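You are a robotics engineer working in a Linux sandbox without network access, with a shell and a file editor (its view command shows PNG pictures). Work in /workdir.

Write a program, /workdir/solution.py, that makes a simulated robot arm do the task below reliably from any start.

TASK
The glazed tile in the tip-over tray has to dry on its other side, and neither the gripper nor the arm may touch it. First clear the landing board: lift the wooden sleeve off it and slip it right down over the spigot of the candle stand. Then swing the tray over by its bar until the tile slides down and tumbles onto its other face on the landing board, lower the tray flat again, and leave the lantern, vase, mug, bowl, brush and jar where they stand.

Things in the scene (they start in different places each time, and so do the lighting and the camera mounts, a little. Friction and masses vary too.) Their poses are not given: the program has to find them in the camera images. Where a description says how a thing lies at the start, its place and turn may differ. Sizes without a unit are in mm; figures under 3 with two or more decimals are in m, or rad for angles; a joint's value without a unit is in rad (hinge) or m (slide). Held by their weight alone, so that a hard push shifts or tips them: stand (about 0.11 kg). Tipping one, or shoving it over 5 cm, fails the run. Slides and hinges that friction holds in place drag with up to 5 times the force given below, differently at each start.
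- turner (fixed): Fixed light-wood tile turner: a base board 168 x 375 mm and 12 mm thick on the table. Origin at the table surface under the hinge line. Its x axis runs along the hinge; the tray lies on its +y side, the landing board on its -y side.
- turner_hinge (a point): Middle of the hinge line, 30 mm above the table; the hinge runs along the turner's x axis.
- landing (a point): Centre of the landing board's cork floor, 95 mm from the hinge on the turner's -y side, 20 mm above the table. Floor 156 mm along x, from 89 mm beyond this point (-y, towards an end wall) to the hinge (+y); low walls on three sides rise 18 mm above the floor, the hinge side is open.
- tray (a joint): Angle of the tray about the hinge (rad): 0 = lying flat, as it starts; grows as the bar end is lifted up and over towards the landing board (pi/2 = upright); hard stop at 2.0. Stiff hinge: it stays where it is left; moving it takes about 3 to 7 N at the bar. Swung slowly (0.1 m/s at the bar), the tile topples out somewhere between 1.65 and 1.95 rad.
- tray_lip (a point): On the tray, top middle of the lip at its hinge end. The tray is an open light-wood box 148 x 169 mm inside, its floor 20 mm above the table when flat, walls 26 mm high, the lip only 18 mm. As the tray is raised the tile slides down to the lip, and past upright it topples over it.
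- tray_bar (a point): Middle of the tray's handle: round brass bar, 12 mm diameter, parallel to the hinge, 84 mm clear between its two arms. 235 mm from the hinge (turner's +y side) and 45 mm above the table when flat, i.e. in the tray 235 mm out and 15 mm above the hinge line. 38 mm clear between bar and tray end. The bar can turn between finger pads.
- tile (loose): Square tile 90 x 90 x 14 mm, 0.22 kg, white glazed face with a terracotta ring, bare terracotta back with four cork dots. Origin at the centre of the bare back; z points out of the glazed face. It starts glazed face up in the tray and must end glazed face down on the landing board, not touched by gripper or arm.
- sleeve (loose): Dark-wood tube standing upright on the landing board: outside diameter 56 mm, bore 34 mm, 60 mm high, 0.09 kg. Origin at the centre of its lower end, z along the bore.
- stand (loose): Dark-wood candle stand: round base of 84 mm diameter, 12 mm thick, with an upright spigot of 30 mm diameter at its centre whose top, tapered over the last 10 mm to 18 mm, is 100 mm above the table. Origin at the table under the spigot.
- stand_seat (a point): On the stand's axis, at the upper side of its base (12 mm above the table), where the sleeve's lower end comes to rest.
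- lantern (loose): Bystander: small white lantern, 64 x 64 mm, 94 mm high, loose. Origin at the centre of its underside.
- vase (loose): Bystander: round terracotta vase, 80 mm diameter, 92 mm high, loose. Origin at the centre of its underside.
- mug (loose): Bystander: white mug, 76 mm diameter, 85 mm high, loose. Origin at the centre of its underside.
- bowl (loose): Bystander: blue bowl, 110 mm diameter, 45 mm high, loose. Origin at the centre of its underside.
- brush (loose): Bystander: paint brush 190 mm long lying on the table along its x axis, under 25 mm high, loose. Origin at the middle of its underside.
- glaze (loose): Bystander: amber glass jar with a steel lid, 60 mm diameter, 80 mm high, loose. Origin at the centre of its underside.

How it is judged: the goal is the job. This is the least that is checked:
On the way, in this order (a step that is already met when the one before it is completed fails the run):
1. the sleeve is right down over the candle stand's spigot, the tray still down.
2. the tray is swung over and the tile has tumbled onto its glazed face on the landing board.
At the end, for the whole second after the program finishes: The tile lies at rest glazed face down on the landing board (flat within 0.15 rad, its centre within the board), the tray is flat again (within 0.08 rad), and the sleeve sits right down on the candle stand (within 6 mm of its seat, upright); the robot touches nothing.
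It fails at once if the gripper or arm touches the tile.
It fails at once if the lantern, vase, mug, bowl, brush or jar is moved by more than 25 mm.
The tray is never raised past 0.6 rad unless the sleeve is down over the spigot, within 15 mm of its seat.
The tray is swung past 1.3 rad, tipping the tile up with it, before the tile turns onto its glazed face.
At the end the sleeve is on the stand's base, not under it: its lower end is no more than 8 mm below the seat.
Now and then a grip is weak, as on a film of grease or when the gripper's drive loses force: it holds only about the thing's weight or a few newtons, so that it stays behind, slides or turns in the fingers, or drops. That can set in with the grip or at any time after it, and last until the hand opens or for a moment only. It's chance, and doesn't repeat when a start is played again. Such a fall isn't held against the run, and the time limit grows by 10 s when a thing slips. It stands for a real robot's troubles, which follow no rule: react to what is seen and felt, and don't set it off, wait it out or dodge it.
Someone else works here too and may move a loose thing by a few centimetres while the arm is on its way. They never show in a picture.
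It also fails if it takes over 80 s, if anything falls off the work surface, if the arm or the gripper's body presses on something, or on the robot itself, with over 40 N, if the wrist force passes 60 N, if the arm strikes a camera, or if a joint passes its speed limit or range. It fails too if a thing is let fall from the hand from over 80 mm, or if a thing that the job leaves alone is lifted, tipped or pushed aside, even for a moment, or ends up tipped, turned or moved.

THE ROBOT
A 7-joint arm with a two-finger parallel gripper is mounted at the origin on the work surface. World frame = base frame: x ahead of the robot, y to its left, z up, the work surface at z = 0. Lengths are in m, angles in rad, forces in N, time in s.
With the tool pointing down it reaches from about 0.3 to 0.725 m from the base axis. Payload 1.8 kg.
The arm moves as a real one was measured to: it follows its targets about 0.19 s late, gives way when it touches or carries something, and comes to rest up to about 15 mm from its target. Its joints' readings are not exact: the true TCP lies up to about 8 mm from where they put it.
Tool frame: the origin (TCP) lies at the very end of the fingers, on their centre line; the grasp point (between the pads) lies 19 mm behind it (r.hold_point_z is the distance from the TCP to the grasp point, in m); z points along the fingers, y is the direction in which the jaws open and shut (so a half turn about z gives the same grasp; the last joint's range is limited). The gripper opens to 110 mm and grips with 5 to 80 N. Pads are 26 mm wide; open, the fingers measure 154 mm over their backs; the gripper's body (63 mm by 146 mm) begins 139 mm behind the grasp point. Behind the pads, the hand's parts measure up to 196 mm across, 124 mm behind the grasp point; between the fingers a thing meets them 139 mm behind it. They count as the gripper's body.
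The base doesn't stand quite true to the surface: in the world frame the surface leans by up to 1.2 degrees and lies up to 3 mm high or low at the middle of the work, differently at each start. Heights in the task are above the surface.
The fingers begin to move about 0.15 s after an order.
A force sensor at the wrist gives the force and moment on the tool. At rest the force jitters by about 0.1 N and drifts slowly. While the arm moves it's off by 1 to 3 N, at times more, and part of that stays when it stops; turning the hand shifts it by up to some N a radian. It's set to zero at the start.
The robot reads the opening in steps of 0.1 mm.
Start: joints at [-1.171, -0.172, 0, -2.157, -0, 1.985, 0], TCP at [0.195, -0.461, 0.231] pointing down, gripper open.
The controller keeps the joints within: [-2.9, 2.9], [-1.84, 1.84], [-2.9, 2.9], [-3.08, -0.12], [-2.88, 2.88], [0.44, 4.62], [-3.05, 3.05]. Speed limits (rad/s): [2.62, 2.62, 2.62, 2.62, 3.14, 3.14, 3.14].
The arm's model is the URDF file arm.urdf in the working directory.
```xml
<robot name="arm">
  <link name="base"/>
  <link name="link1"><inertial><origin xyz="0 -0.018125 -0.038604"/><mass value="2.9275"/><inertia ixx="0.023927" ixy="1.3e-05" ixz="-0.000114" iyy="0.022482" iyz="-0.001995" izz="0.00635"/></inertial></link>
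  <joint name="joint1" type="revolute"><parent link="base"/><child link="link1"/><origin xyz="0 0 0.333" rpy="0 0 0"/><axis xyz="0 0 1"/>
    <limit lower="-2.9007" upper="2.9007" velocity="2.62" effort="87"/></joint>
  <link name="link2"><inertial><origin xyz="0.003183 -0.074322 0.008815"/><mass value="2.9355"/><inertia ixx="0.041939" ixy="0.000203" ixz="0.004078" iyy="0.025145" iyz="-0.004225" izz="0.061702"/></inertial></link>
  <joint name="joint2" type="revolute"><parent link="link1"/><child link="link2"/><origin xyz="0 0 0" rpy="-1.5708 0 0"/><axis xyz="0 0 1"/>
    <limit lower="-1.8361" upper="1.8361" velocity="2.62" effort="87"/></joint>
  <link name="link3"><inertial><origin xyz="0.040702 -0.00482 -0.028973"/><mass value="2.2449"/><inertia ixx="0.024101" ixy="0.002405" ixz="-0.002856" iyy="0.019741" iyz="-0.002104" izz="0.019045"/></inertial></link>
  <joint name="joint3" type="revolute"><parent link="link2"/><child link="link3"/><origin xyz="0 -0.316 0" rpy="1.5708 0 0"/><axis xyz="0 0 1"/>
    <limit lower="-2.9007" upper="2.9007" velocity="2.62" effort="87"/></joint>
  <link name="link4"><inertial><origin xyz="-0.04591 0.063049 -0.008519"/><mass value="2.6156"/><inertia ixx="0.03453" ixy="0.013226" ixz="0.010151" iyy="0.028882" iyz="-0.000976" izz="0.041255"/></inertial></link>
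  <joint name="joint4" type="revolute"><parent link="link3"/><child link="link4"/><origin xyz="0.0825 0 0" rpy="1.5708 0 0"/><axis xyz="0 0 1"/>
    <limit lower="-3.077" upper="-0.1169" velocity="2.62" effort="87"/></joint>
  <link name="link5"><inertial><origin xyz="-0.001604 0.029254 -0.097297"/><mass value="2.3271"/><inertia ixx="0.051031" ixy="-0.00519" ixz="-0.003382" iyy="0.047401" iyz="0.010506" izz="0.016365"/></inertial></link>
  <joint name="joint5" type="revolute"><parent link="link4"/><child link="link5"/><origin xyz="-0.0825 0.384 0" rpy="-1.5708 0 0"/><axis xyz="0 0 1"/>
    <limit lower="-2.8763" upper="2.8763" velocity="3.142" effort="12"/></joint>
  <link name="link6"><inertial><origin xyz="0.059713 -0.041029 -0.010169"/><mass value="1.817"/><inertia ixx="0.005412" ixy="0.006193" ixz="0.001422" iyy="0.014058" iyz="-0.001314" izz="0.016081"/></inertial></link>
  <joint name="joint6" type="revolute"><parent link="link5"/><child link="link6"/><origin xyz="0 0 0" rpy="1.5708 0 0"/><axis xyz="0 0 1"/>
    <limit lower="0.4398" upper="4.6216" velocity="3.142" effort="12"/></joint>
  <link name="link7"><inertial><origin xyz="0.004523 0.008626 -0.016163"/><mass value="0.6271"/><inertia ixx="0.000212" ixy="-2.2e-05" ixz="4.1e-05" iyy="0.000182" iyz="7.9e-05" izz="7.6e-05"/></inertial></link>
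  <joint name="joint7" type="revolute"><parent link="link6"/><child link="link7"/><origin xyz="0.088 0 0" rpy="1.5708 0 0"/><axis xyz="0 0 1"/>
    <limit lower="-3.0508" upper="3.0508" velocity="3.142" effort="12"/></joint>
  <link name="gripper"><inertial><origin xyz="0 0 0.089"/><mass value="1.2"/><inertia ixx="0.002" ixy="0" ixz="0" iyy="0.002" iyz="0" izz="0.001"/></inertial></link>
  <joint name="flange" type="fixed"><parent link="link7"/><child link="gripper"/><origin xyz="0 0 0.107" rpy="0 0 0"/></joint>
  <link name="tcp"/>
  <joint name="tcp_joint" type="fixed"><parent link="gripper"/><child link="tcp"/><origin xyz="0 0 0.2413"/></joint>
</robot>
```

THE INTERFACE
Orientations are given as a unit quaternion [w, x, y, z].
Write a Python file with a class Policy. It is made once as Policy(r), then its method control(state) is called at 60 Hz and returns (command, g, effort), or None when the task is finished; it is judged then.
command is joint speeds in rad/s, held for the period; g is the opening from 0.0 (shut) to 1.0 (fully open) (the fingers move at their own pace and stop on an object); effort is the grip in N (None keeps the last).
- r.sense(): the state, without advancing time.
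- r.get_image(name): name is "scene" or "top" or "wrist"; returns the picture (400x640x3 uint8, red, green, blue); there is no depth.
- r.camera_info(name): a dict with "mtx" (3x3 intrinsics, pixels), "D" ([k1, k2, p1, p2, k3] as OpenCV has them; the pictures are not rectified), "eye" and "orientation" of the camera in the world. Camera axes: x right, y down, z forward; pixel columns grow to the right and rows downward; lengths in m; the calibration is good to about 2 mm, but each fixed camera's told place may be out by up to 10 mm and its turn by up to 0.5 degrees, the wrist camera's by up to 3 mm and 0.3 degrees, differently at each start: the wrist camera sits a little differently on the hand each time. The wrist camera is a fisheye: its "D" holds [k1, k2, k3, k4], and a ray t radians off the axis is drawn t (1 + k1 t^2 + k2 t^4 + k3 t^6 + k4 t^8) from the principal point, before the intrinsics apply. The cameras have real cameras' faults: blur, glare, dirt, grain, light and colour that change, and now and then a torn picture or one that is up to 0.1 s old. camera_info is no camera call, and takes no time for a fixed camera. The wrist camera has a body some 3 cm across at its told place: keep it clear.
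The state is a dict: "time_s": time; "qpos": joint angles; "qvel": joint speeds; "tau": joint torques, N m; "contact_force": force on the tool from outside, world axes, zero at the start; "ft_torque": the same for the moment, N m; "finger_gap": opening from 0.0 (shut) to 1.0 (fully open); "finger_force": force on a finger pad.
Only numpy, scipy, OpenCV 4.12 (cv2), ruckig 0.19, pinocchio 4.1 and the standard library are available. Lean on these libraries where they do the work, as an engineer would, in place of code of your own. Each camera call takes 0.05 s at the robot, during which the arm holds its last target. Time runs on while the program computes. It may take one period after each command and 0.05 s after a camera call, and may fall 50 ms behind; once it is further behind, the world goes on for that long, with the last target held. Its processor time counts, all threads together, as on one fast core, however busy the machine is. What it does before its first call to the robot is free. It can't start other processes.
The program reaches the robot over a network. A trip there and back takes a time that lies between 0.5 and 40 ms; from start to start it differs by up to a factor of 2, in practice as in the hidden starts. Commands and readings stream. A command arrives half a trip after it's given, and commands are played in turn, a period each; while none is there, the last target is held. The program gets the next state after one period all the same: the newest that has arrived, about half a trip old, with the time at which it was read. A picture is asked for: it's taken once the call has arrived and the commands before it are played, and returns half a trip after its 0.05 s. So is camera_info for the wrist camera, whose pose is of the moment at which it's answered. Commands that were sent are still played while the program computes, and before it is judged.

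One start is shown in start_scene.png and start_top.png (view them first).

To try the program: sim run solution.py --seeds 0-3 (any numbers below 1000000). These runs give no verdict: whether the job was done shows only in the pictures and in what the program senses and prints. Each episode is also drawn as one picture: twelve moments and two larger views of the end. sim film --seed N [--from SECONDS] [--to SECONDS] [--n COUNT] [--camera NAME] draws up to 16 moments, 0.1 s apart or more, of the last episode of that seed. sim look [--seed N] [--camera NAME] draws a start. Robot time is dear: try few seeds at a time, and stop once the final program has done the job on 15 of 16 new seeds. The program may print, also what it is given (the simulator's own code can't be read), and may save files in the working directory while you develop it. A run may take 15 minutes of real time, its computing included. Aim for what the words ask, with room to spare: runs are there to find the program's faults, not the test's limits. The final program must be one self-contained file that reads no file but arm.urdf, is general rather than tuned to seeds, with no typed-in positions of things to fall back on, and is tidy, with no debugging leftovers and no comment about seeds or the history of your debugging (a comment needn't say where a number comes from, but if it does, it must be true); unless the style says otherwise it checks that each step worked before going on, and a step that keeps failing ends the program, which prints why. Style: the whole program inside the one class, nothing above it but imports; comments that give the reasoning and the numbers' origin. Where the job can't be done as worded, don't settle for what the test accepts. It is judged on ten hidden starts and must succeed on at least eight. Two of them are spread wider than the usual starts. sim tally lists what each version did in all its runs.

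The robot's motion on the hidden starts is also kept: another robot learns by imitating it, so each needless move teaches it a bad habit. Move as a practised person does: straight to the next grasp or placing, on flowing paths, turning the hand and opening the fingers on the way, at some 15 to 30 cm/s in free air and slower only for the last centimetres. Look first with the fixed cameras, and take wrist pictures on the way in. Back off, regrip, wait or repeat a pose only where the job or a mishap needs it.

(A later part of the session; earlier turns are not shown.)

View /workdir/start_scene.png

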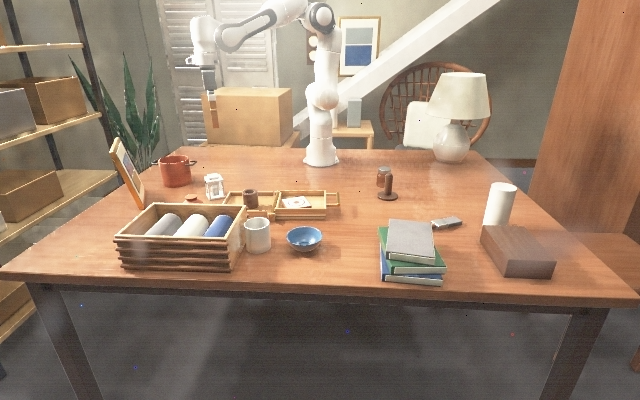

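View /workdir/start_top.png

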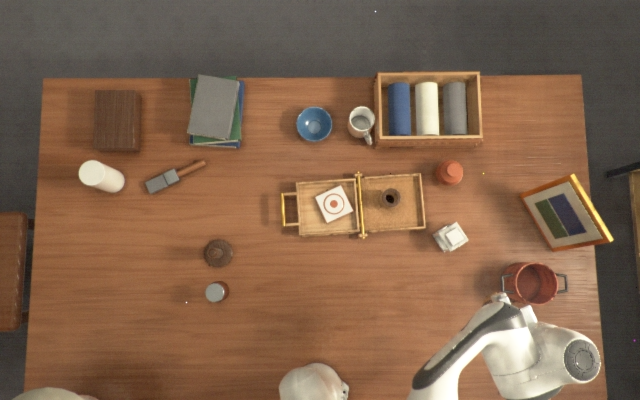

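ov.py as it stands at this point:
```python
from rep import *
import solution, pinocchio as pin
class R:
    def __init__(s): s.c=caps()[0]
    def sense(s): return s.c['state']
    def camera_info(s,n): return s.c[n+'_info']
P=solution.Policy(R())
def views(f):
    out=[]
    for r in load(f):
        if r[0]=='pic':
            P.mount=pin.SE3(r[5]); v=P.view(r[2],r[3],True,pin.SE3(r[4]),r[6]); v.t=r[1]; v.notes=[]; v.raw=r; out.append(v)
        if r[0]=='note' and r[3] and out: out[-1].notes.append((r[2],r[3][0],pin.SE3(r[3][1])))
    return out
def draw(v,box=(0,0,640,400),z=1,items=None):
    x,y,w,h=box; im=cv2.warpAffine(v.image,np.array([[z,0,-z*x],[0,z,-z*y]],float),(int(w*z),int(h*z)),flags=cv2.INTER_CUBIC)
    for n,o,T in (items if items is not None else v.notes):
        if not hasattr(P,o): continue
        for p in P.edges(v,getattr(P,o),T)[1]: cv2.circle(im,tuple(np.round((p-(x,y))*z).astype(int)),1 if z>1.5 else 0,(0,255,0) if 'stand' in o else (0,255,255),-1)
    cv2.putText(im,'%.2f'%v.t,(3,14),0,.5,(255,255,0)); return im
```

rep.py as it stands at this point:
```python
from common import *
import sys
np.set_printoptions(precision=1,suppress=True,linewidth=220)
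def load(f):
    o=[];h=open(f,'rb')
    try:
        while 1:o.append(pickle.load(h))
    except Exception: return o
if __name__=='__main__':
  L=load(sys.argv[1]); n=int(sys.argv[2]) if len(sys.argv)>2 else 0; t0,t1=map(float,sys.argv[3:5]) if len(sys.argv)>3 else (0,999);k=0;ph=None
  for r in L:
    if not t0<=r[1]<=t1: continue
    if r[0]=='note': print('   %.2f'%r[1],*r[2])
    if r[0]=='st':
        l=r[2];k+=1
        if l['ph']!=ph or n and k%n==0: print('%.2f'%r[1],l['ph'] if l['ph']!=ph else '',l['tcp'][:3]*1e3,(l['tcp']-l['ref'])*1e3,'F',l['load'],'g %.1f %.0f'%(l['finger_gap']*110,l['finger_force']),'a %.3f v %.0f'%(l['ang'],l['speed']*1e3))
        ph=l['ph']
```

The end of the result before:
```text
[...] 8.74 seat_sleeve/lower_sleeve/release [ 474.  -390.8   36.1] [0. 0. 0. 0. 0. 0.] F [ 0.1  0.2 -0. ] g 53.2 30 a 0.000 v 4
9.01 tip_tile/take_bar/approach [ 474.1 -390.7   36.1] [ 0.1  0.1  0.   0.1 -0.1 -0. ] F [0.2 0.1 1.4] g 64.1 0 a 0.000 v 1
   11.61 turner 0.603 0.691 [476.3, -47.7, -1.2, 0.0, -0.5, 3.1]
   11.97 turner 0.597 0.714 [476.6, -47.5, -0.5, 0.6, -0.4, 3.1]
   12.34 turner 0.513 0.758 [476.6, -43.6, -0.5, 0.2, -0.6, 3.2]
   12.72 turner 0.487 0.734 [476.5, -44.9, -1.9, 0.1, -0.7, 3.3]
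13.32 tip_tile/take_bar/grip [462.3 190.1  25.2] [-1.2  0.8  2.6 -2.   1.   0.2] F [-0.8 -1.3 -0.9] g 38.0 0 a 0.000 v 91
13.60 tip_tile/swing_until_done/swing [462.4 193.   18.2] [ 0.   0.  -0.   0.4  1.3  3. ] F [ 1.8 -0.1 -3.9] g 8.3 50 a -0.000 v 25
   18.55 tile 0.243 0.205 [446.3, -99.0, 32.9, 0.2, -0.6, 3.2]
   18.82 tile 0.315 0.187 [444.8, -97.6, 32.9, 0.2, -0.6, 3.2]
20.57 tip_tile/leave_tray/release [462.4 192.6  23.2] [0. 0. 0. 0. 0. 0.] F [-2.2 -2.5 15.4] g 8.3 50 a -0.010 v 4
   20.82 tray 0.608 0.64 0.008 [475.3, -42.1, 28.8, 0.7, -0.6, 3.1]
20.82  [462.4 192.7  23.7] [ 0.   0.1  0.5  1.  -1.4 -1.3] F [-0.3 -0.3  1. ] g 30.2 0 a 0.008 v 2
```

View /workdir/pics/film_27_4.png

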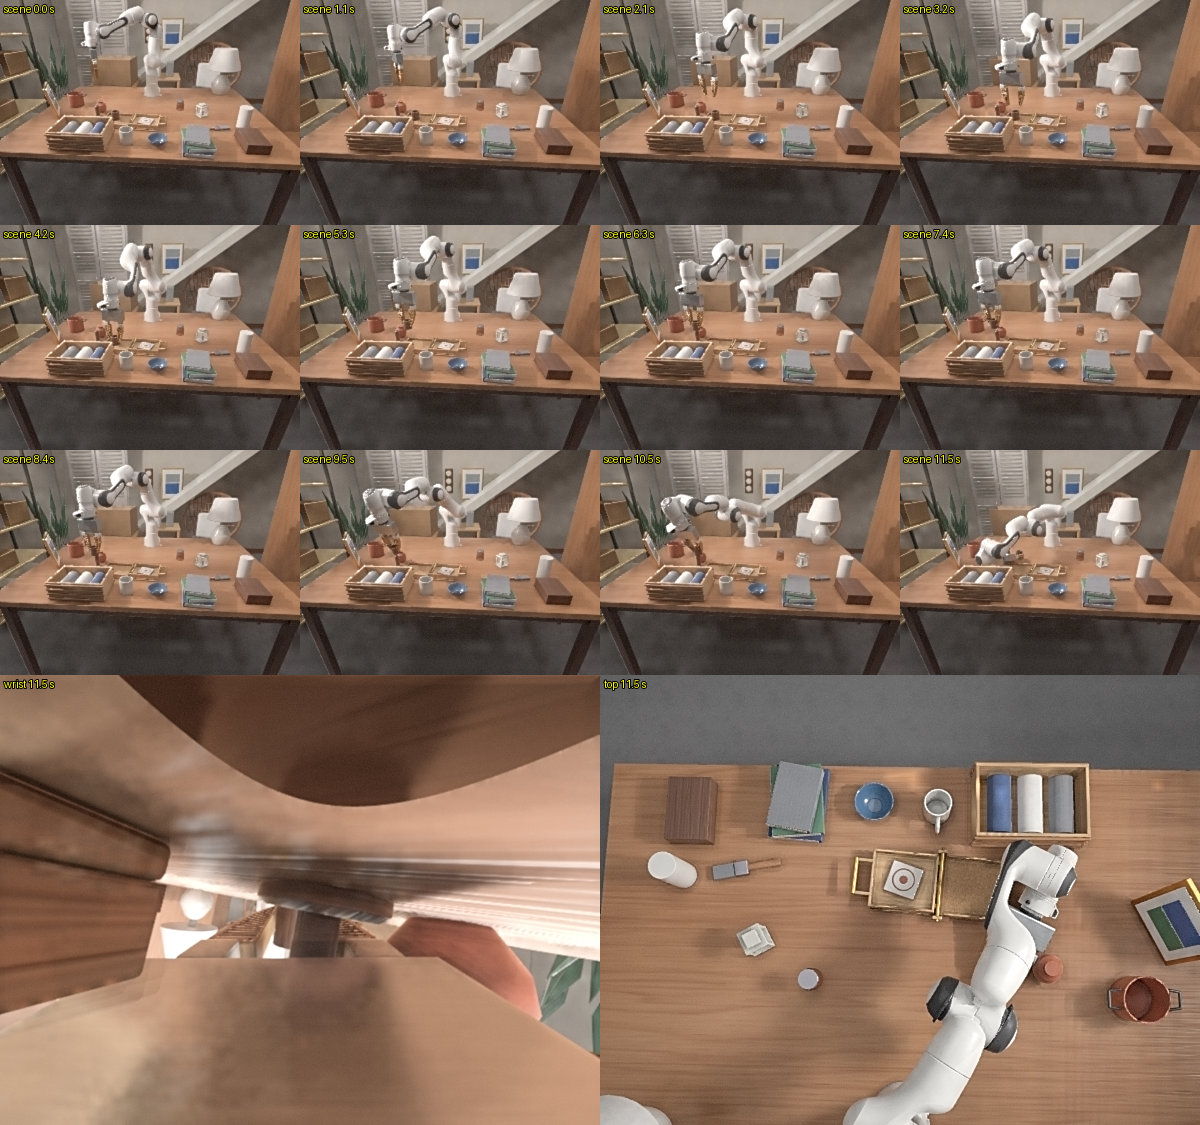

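```bash
cd /workdir; python -c "
from ov import *
V=[views(f) for f in sorted(glob.glob('runs/b_*'))]
ims=[]
for W in V:
    H=[v for v in W if any(n[0][0] in('held','seat') for n in v.notes)]
    H=H[1:8] if len(H)>7 else H
    ims+=[draw(v,(245,125,130,140),3.5) for v in H]
save('a.png',grid(ims[:16],4));
save('b.png',grid([draw(v,(200,80,300,200),3) for W in V for v in W if any(n[0][0]=='tile' for n in v.notes)][::3][:6],2))
"; python rep.py runs/b_1799218954646606374.pkl 6 29 31
```

View /workdir/a.png

View /workdir/b.png

```text
29.00 tip_tile/swing_until_done/swing [540.6  60.7 178.6] [-0.6 -6.6  8.9  0.7  2.   2.4] F [ -2.3 -10.6   4.8] g 8.3 50 a 0.665 v 179
   29.08 tile 0.229 0.015 [418.7, -229.6, 30.3, 0.9, -0.2, -16.5]
   29.08 tile 0.23 0.2 [481.8, -149.5, 31.9, 0.9, -0.2, -16.5]
29.08  [543.4  69.9 167.1] [-1.1 -8.1 11.8  0.3  1.8  4.2] F [ -2.3 -10.8   5.1] g 8.3 50 a 0.601 v 185
29.28  [549.1  89.2 137.5] [  1.8   6.4 -11.    1.1   2.    5.5] F [-1.4 -9.3  5. ] g 8.3 50 a 0.545 v 129
29.38  [549.9  90.8 133.7] [  2.    5.9 -12.    6.5   2.3   4.3] F [ 0.  -3.3  1.5] g 8.3 50 a 0.527 v 22
29.48  [549.4  89.6 136.1] [ 0.1 -0.  -3.   7.5  1.8  3.4] F [-0.6 -3.6 -0.9] g 8.3 50 a 0.538 v 22
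29.58  [549.3  89.6 136.2] [-2.2 -7.3  8.2  7.3  1.4  2.3] F [-1.9 -5.6  3.2] g 8.3 50 a 0.539 v 2
29.68  [549.7  91.1 133.5] [ -4.4 -14.6  21.1   5.4  -1.   -1.8] F [-3.6 -7.5  7.4] g 8.3 50 a 0.526 v 76
29.78  [551.6  97.2 121.3] [ -5.2 -17.4  28.2   4.9  -6.   -5.1] F [-4.  -8.2  8. ] g 8.3 50 a 0.467 v 198
29.88  [554.4 106.3  99.1] [ -4.6 -15.5  26.2   6.3 -10.3  -5.4] F [-3.2 -9.3  6.6] g 8.3 50 a 0.363 v 276
29.98  [556.8 114.1  72.2] [ -3.7 -12.6  17.4   7.1  -9.9  -3.2] F [-2.7 -9.   5.7] g 8.3 50 a 0.240 v 277
30.08  [558.1 118.5  48. ] [ -3.2 -10.8   6.9   7.1  -5.1   0.5] F [-1.5 -7.5  4.6] g 8.3 50 a 0.132 v 210
30.18  [558.8 120.   32.6] [ -3.  -10.7   0.5   6.7  -0.7   3.1] F [-6.7 -7.2 22. ] g 8.3 50 a 0.063 v 17
30.28  [558.4 119.9  33. ] [ -3.5 -11.4   6.5   7.   -0.9   2.6] F [-5.5 -6.  13.6] g 8.3 50 a 0.065 v 3
30.38  [558.4 120.   32.7] [ -3.7 -11.9  11.3   7.5  -5.3   3.2] F [-5.4 -7.3 17.5] g 8.3 50 a 0.064 v 1
30.48  [558.4 119.9  32.5] [ -3.8 -12.3  16.1   8.2  -7.6   2.6] F [-7.2 -7.3 23.8] g 8.3 50 a 0.063 v 1
30.58  [558.3 119.9  32.3] [ -3.9 -12.6  20.9   5.1  -9.9   2.3] F [-8.2 -7.7 29.2] g 8.3 50 a 0.062 v 1
30.68  [558.3 119.9  32.2] [ -4.  -12.7  25.7   1.9 -14.4   3. ] F [-9.4 -8.1 34.6] g 8.3 50 a 0.061 v 2
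30.78  [558.3 119.9  31.9] [ -4.1 -12.8  30.4   2.3 -19.8   4.5] F [-10.3  -8.3  40.2] g 8.3 50 a 0.060 v 2
30.83 tip_tile/leave_tray/release [558.3 119.9  31.8] [0. 0. 0. 0. 0. 0.] F [-10.8  -8.5  43. ] g 8.3 50 a 0.060 v 3
30.88  [558.3 119.9  31.6] [-0.   0.  -0.2 -0.3 -2.4  0.7] F [-11.4  -8.7  46.1] g 8.3 50 a 0.060 v 3
30.98  [558.9 120.2  32.8] [ 0.6  0.2  1.  -0.3 -6.3  1.8] F [-7.2 -8.9 27.1] g 8.3 50 a 0.060 v 5
```

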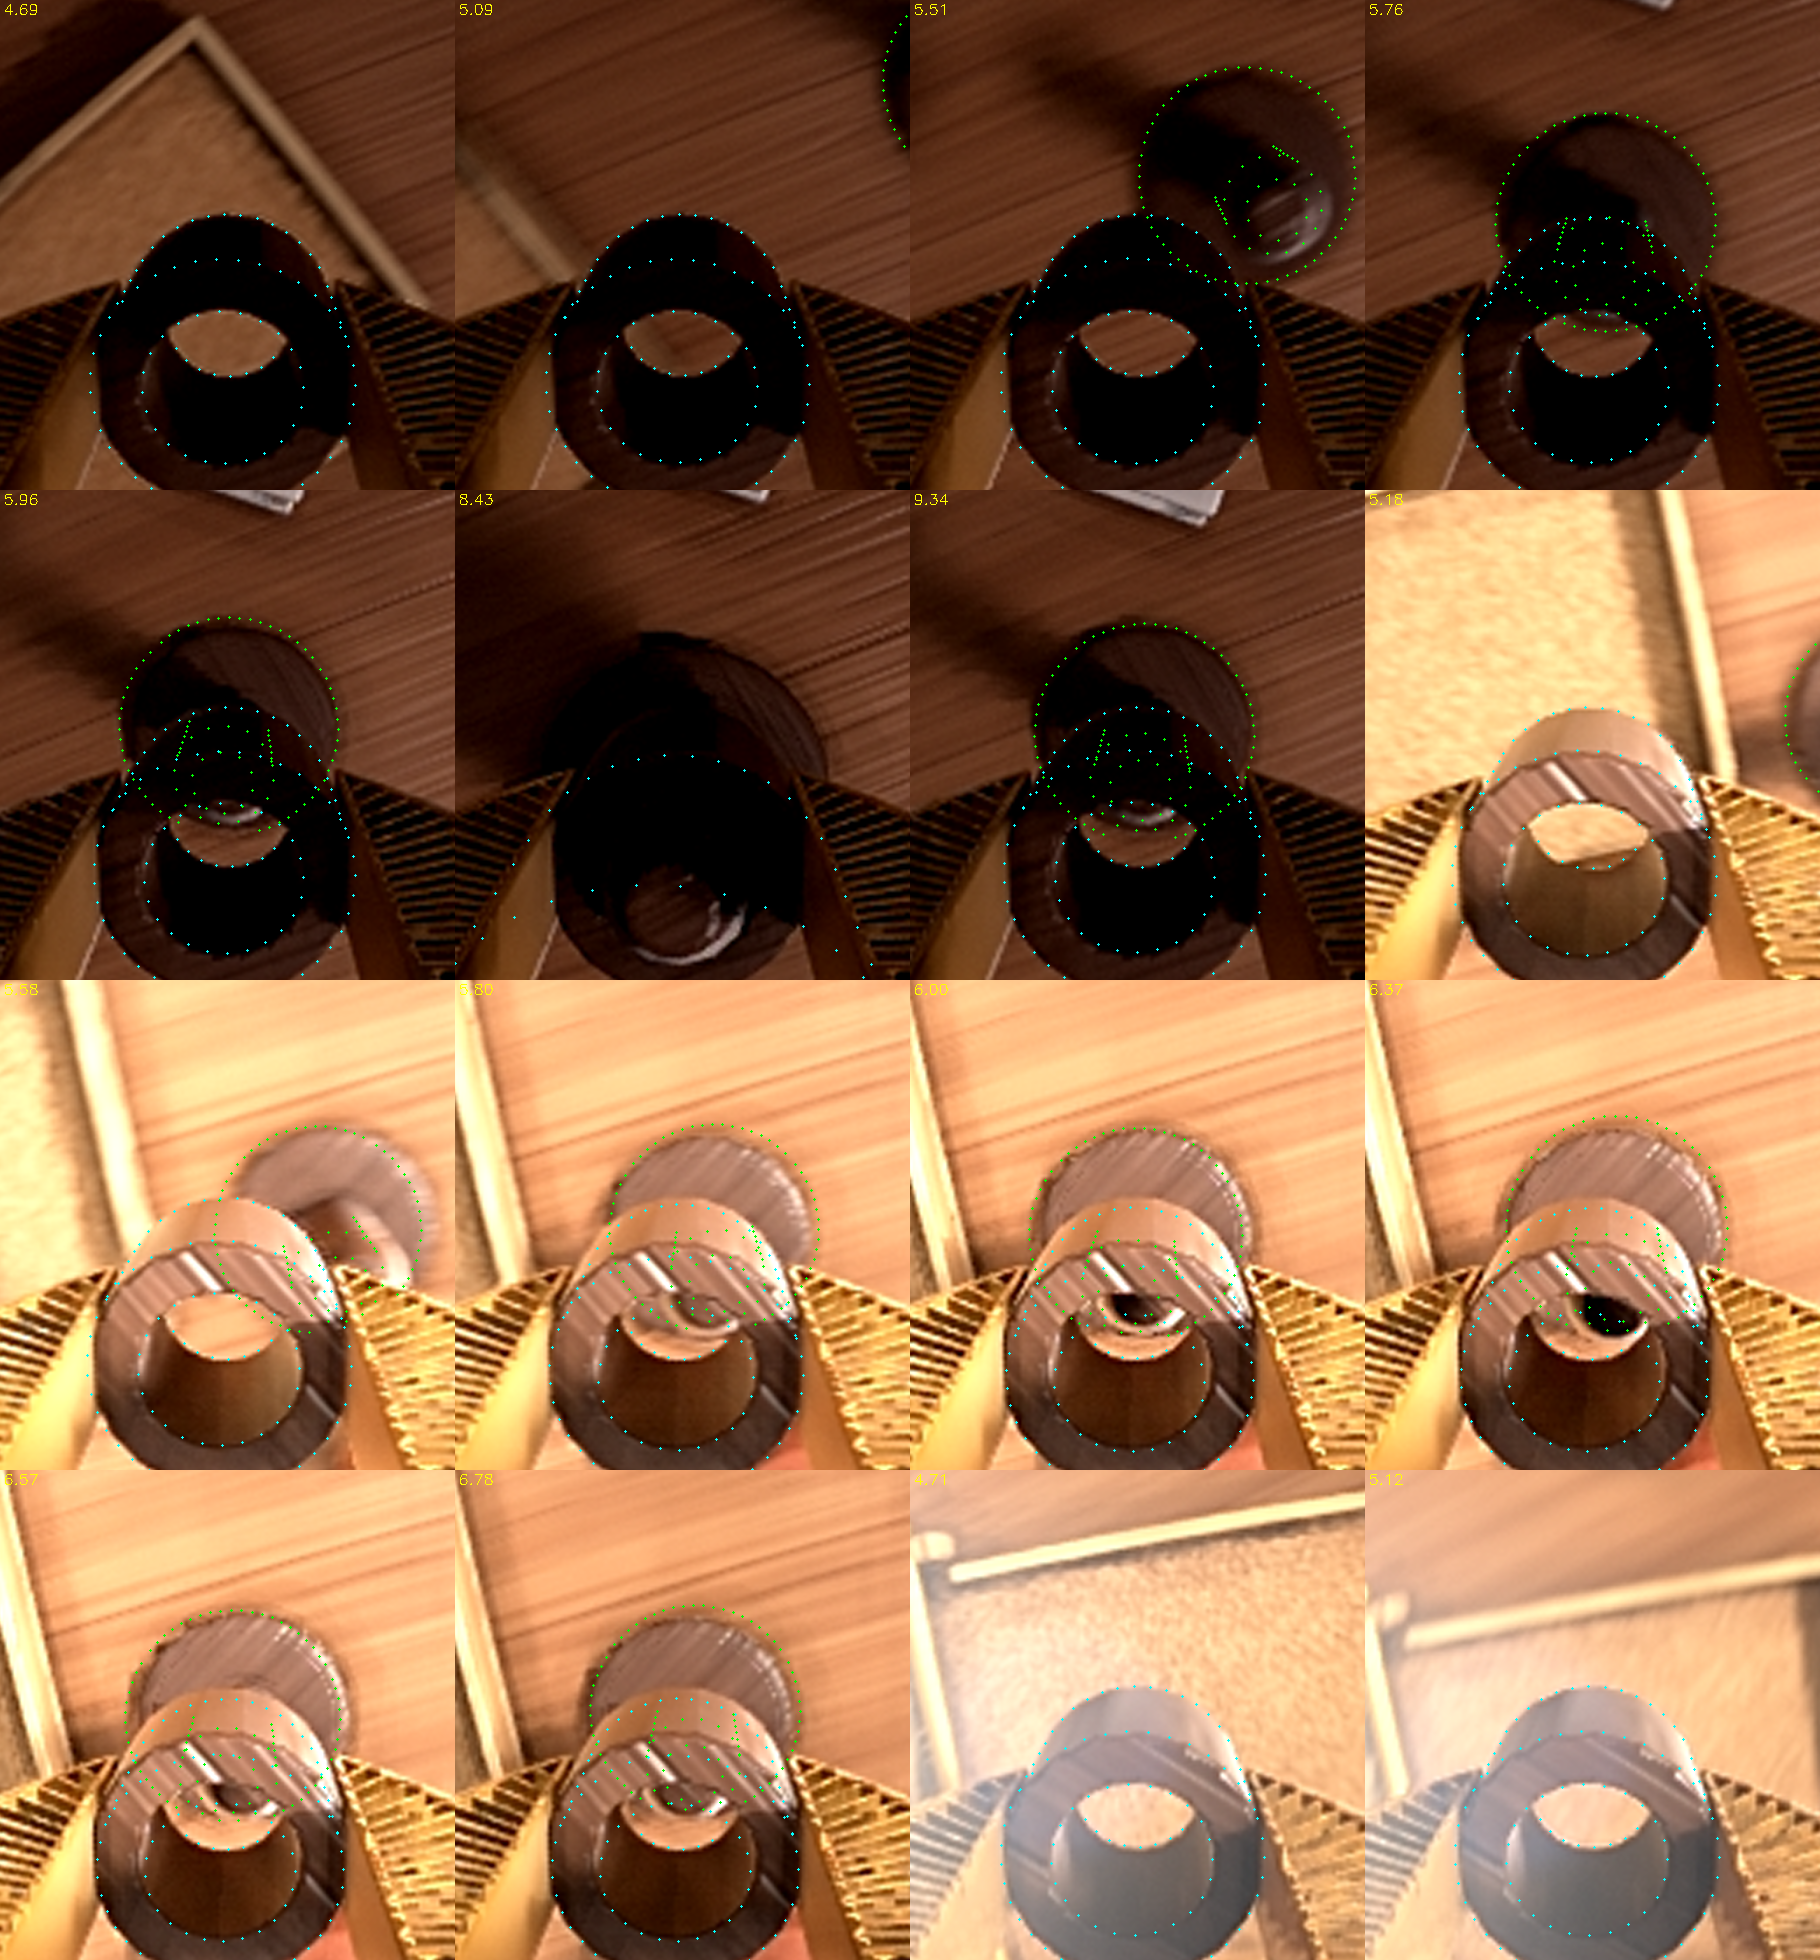

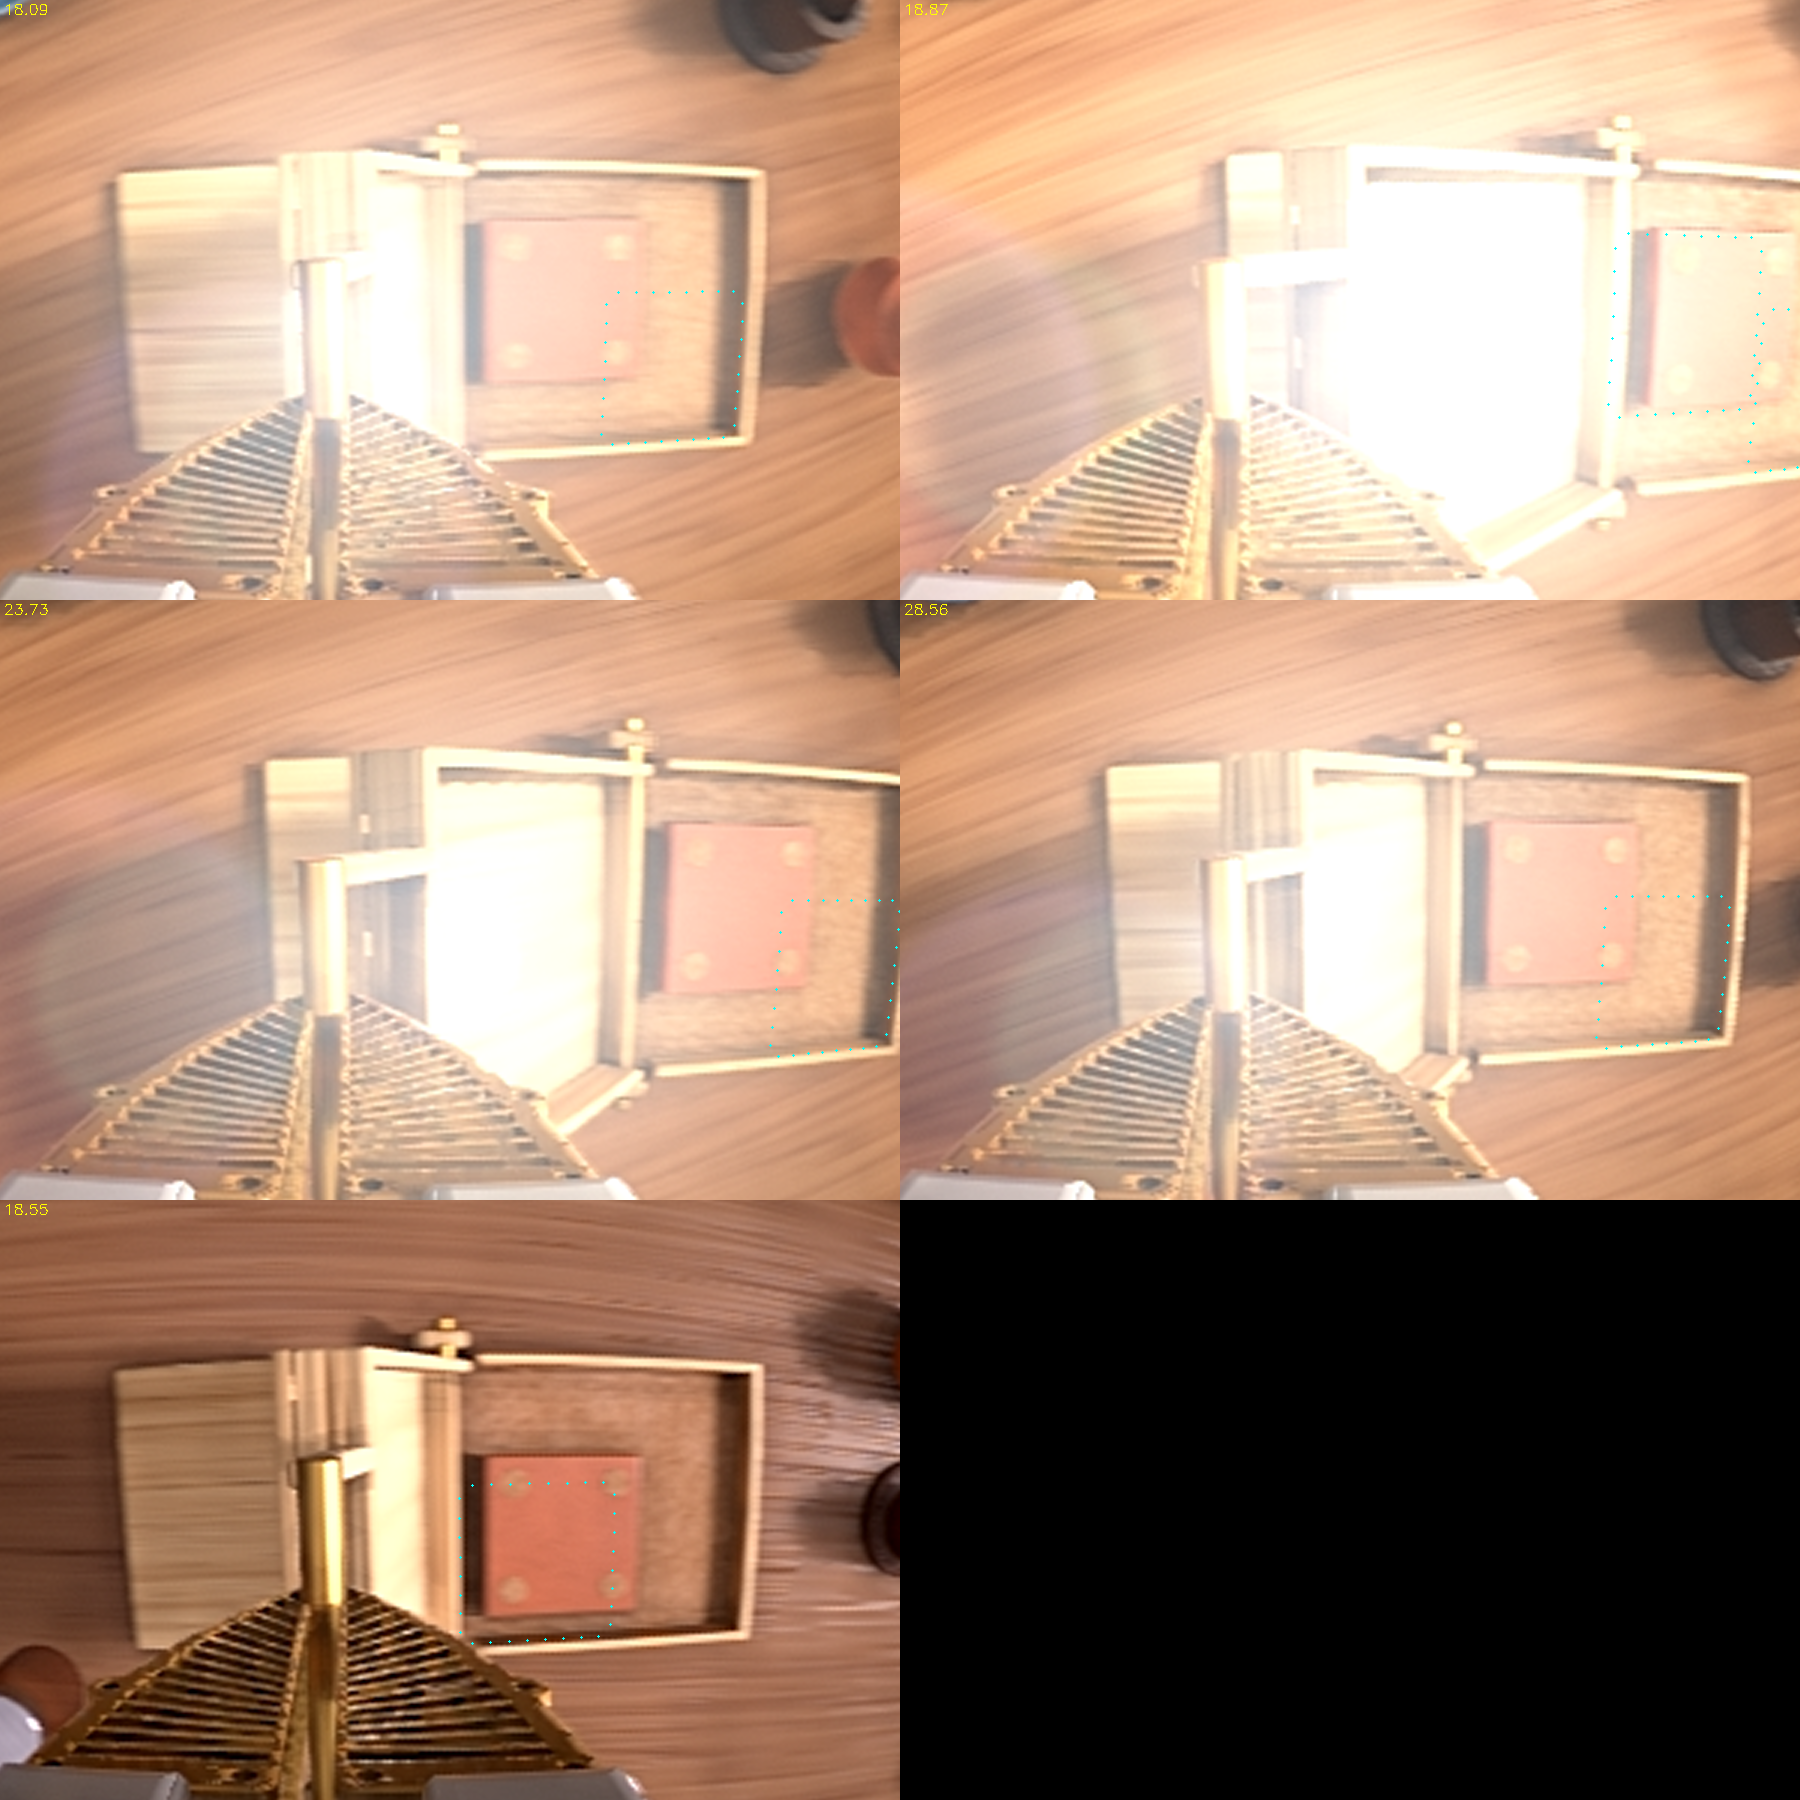

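```bash
cd /workdir; cat > p9.py <<'E'
from ov import *
from scipy import ndimage
E=[pickle.load(open(f,'rb')) for f in sorted(glob.glob('data/ex_*'))]
ims=[]
for e,(k,c) in zip(E+E,[(3,(458,204)),(3,(476,66)),(3,(518,200)),(6,(311,153)),(6,(331,153)),(6,(302,168))]):
    im=e[1][k][2]; h=50; ims.append(cv2.resize(im[c[1]-h:c[1]+h,c[0]-h:c[0]+h],None,fx=6,fy=6,interpolation=cv2.INTER_CUBIC))
save('a.png',grid(ims,3))
for f in sorted(glob.glob('runs/[ab]_*')):
    L=load(f); tur=[r[3][1] for r in L if r[0]=='note' and r[2][0]=='turner'][-1]; T=pin.SE3(tur); o=[]
    st=[(r[1],r[2]['ang']) for r in L if r[0]=='st']
    for v in views(f):
        a=np.interp(v.t,*np.array(st).T)
        if a>1.3: continue
        x,y=np.meshgrid(np.arange(-.07,.0701,.005),np.arange(-.175,-.0149,.005))
        px=P.project(v,P.place(T,np.stack([x,y,0*x+.03],-1)))
        if P.sample(v.clear,px).mean()<.8: continue
        red=P.sample(v.log,px)@(1,-2,1)
        best=ndimage.percentile_filter(red,25,13,mode='constant',cval=-9)[6:-6,6:-6].max()
        o.append('%.1f:%.2f'%(v.t,best-np.percentile(red,25)))
    print(o)
E
python p9.py
```

View /workdir/a.png

```text
['2.5:0.16', '2.9:0.15', '3.2:0.11', '3.6:0.14', '5.2:0.12', '13.7:0.01', '14.0:0.01', '14.4:0.02', '14.7:0.02', '15.1:0.02', '16.7:0.02', '21.8:0.38', '24.9:0.36']
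['2.9:0.35', '3.3:0.32', '3.6:0.31', '5.8:0.01', '6.2:0.03', '6.6:0.02', '6.8:0.05', '7.1:0.02', '7.3:0.03', '10.0:0.05', '10.4:0.04', '10.7:0.03', '11.1:0.01', '11.5:0.04', '13.0:0.02', '14.6:0.04', '18.3:0.06', '21.3:0.07']
['1.8:0.06', '2.1:0.06', '2.5:0.06']
['1.9:0.08', '2.3:0.11', '2.6:0.24', '3.0:0.12', '3.3:0.10', '4.8:0.09', '5.2:0.09', '5.6:0.17', '5.8:0.10', '6.0:0.09', '6.4:0.09', '6.6:0.09', '6.8:0.02', '7.0:0.02', '7.9:0.10', '8.5:0.09', '8.9:0.10', '9.2:0.12', '9.4:0.12', '9.7:0.13', '9.8:0.13', '10.1:0.15', '10.2:0.12', '10.5:0.11', '10.7:0.01']
['1.9:0.04', '2.2:0.08', '2.6:0.09', '2.9:0.17', '3.3:0.15', '11.2:0.01', '11.6:0.01', '11.9:0.01', '12.3:0.00', '18.1:0.06', '18.4:0.07', '18.6:0.09', '18.9:0.04', '23.2:0.06', '23.5:0.07', '23.7:0.09', '24.0:0.13', '28.3:0.18', '28.6:0.06', '28.8:0.19', '29.1:0.15', '31.1:0.21']
['1.7:0.15', '2.1:0.09', '2.4:0.08', '2.8:0.05', '4.2:0.08', '4.7:0.07', '5.6:0.01', '5.8:0.01', '6.1:0.01', '11.6:0.01', '12.0:0.01', '12.3:0.01', '12.7:0.01', '18.6:0.22', '18.8:0.22', '20.8:0.18']
```

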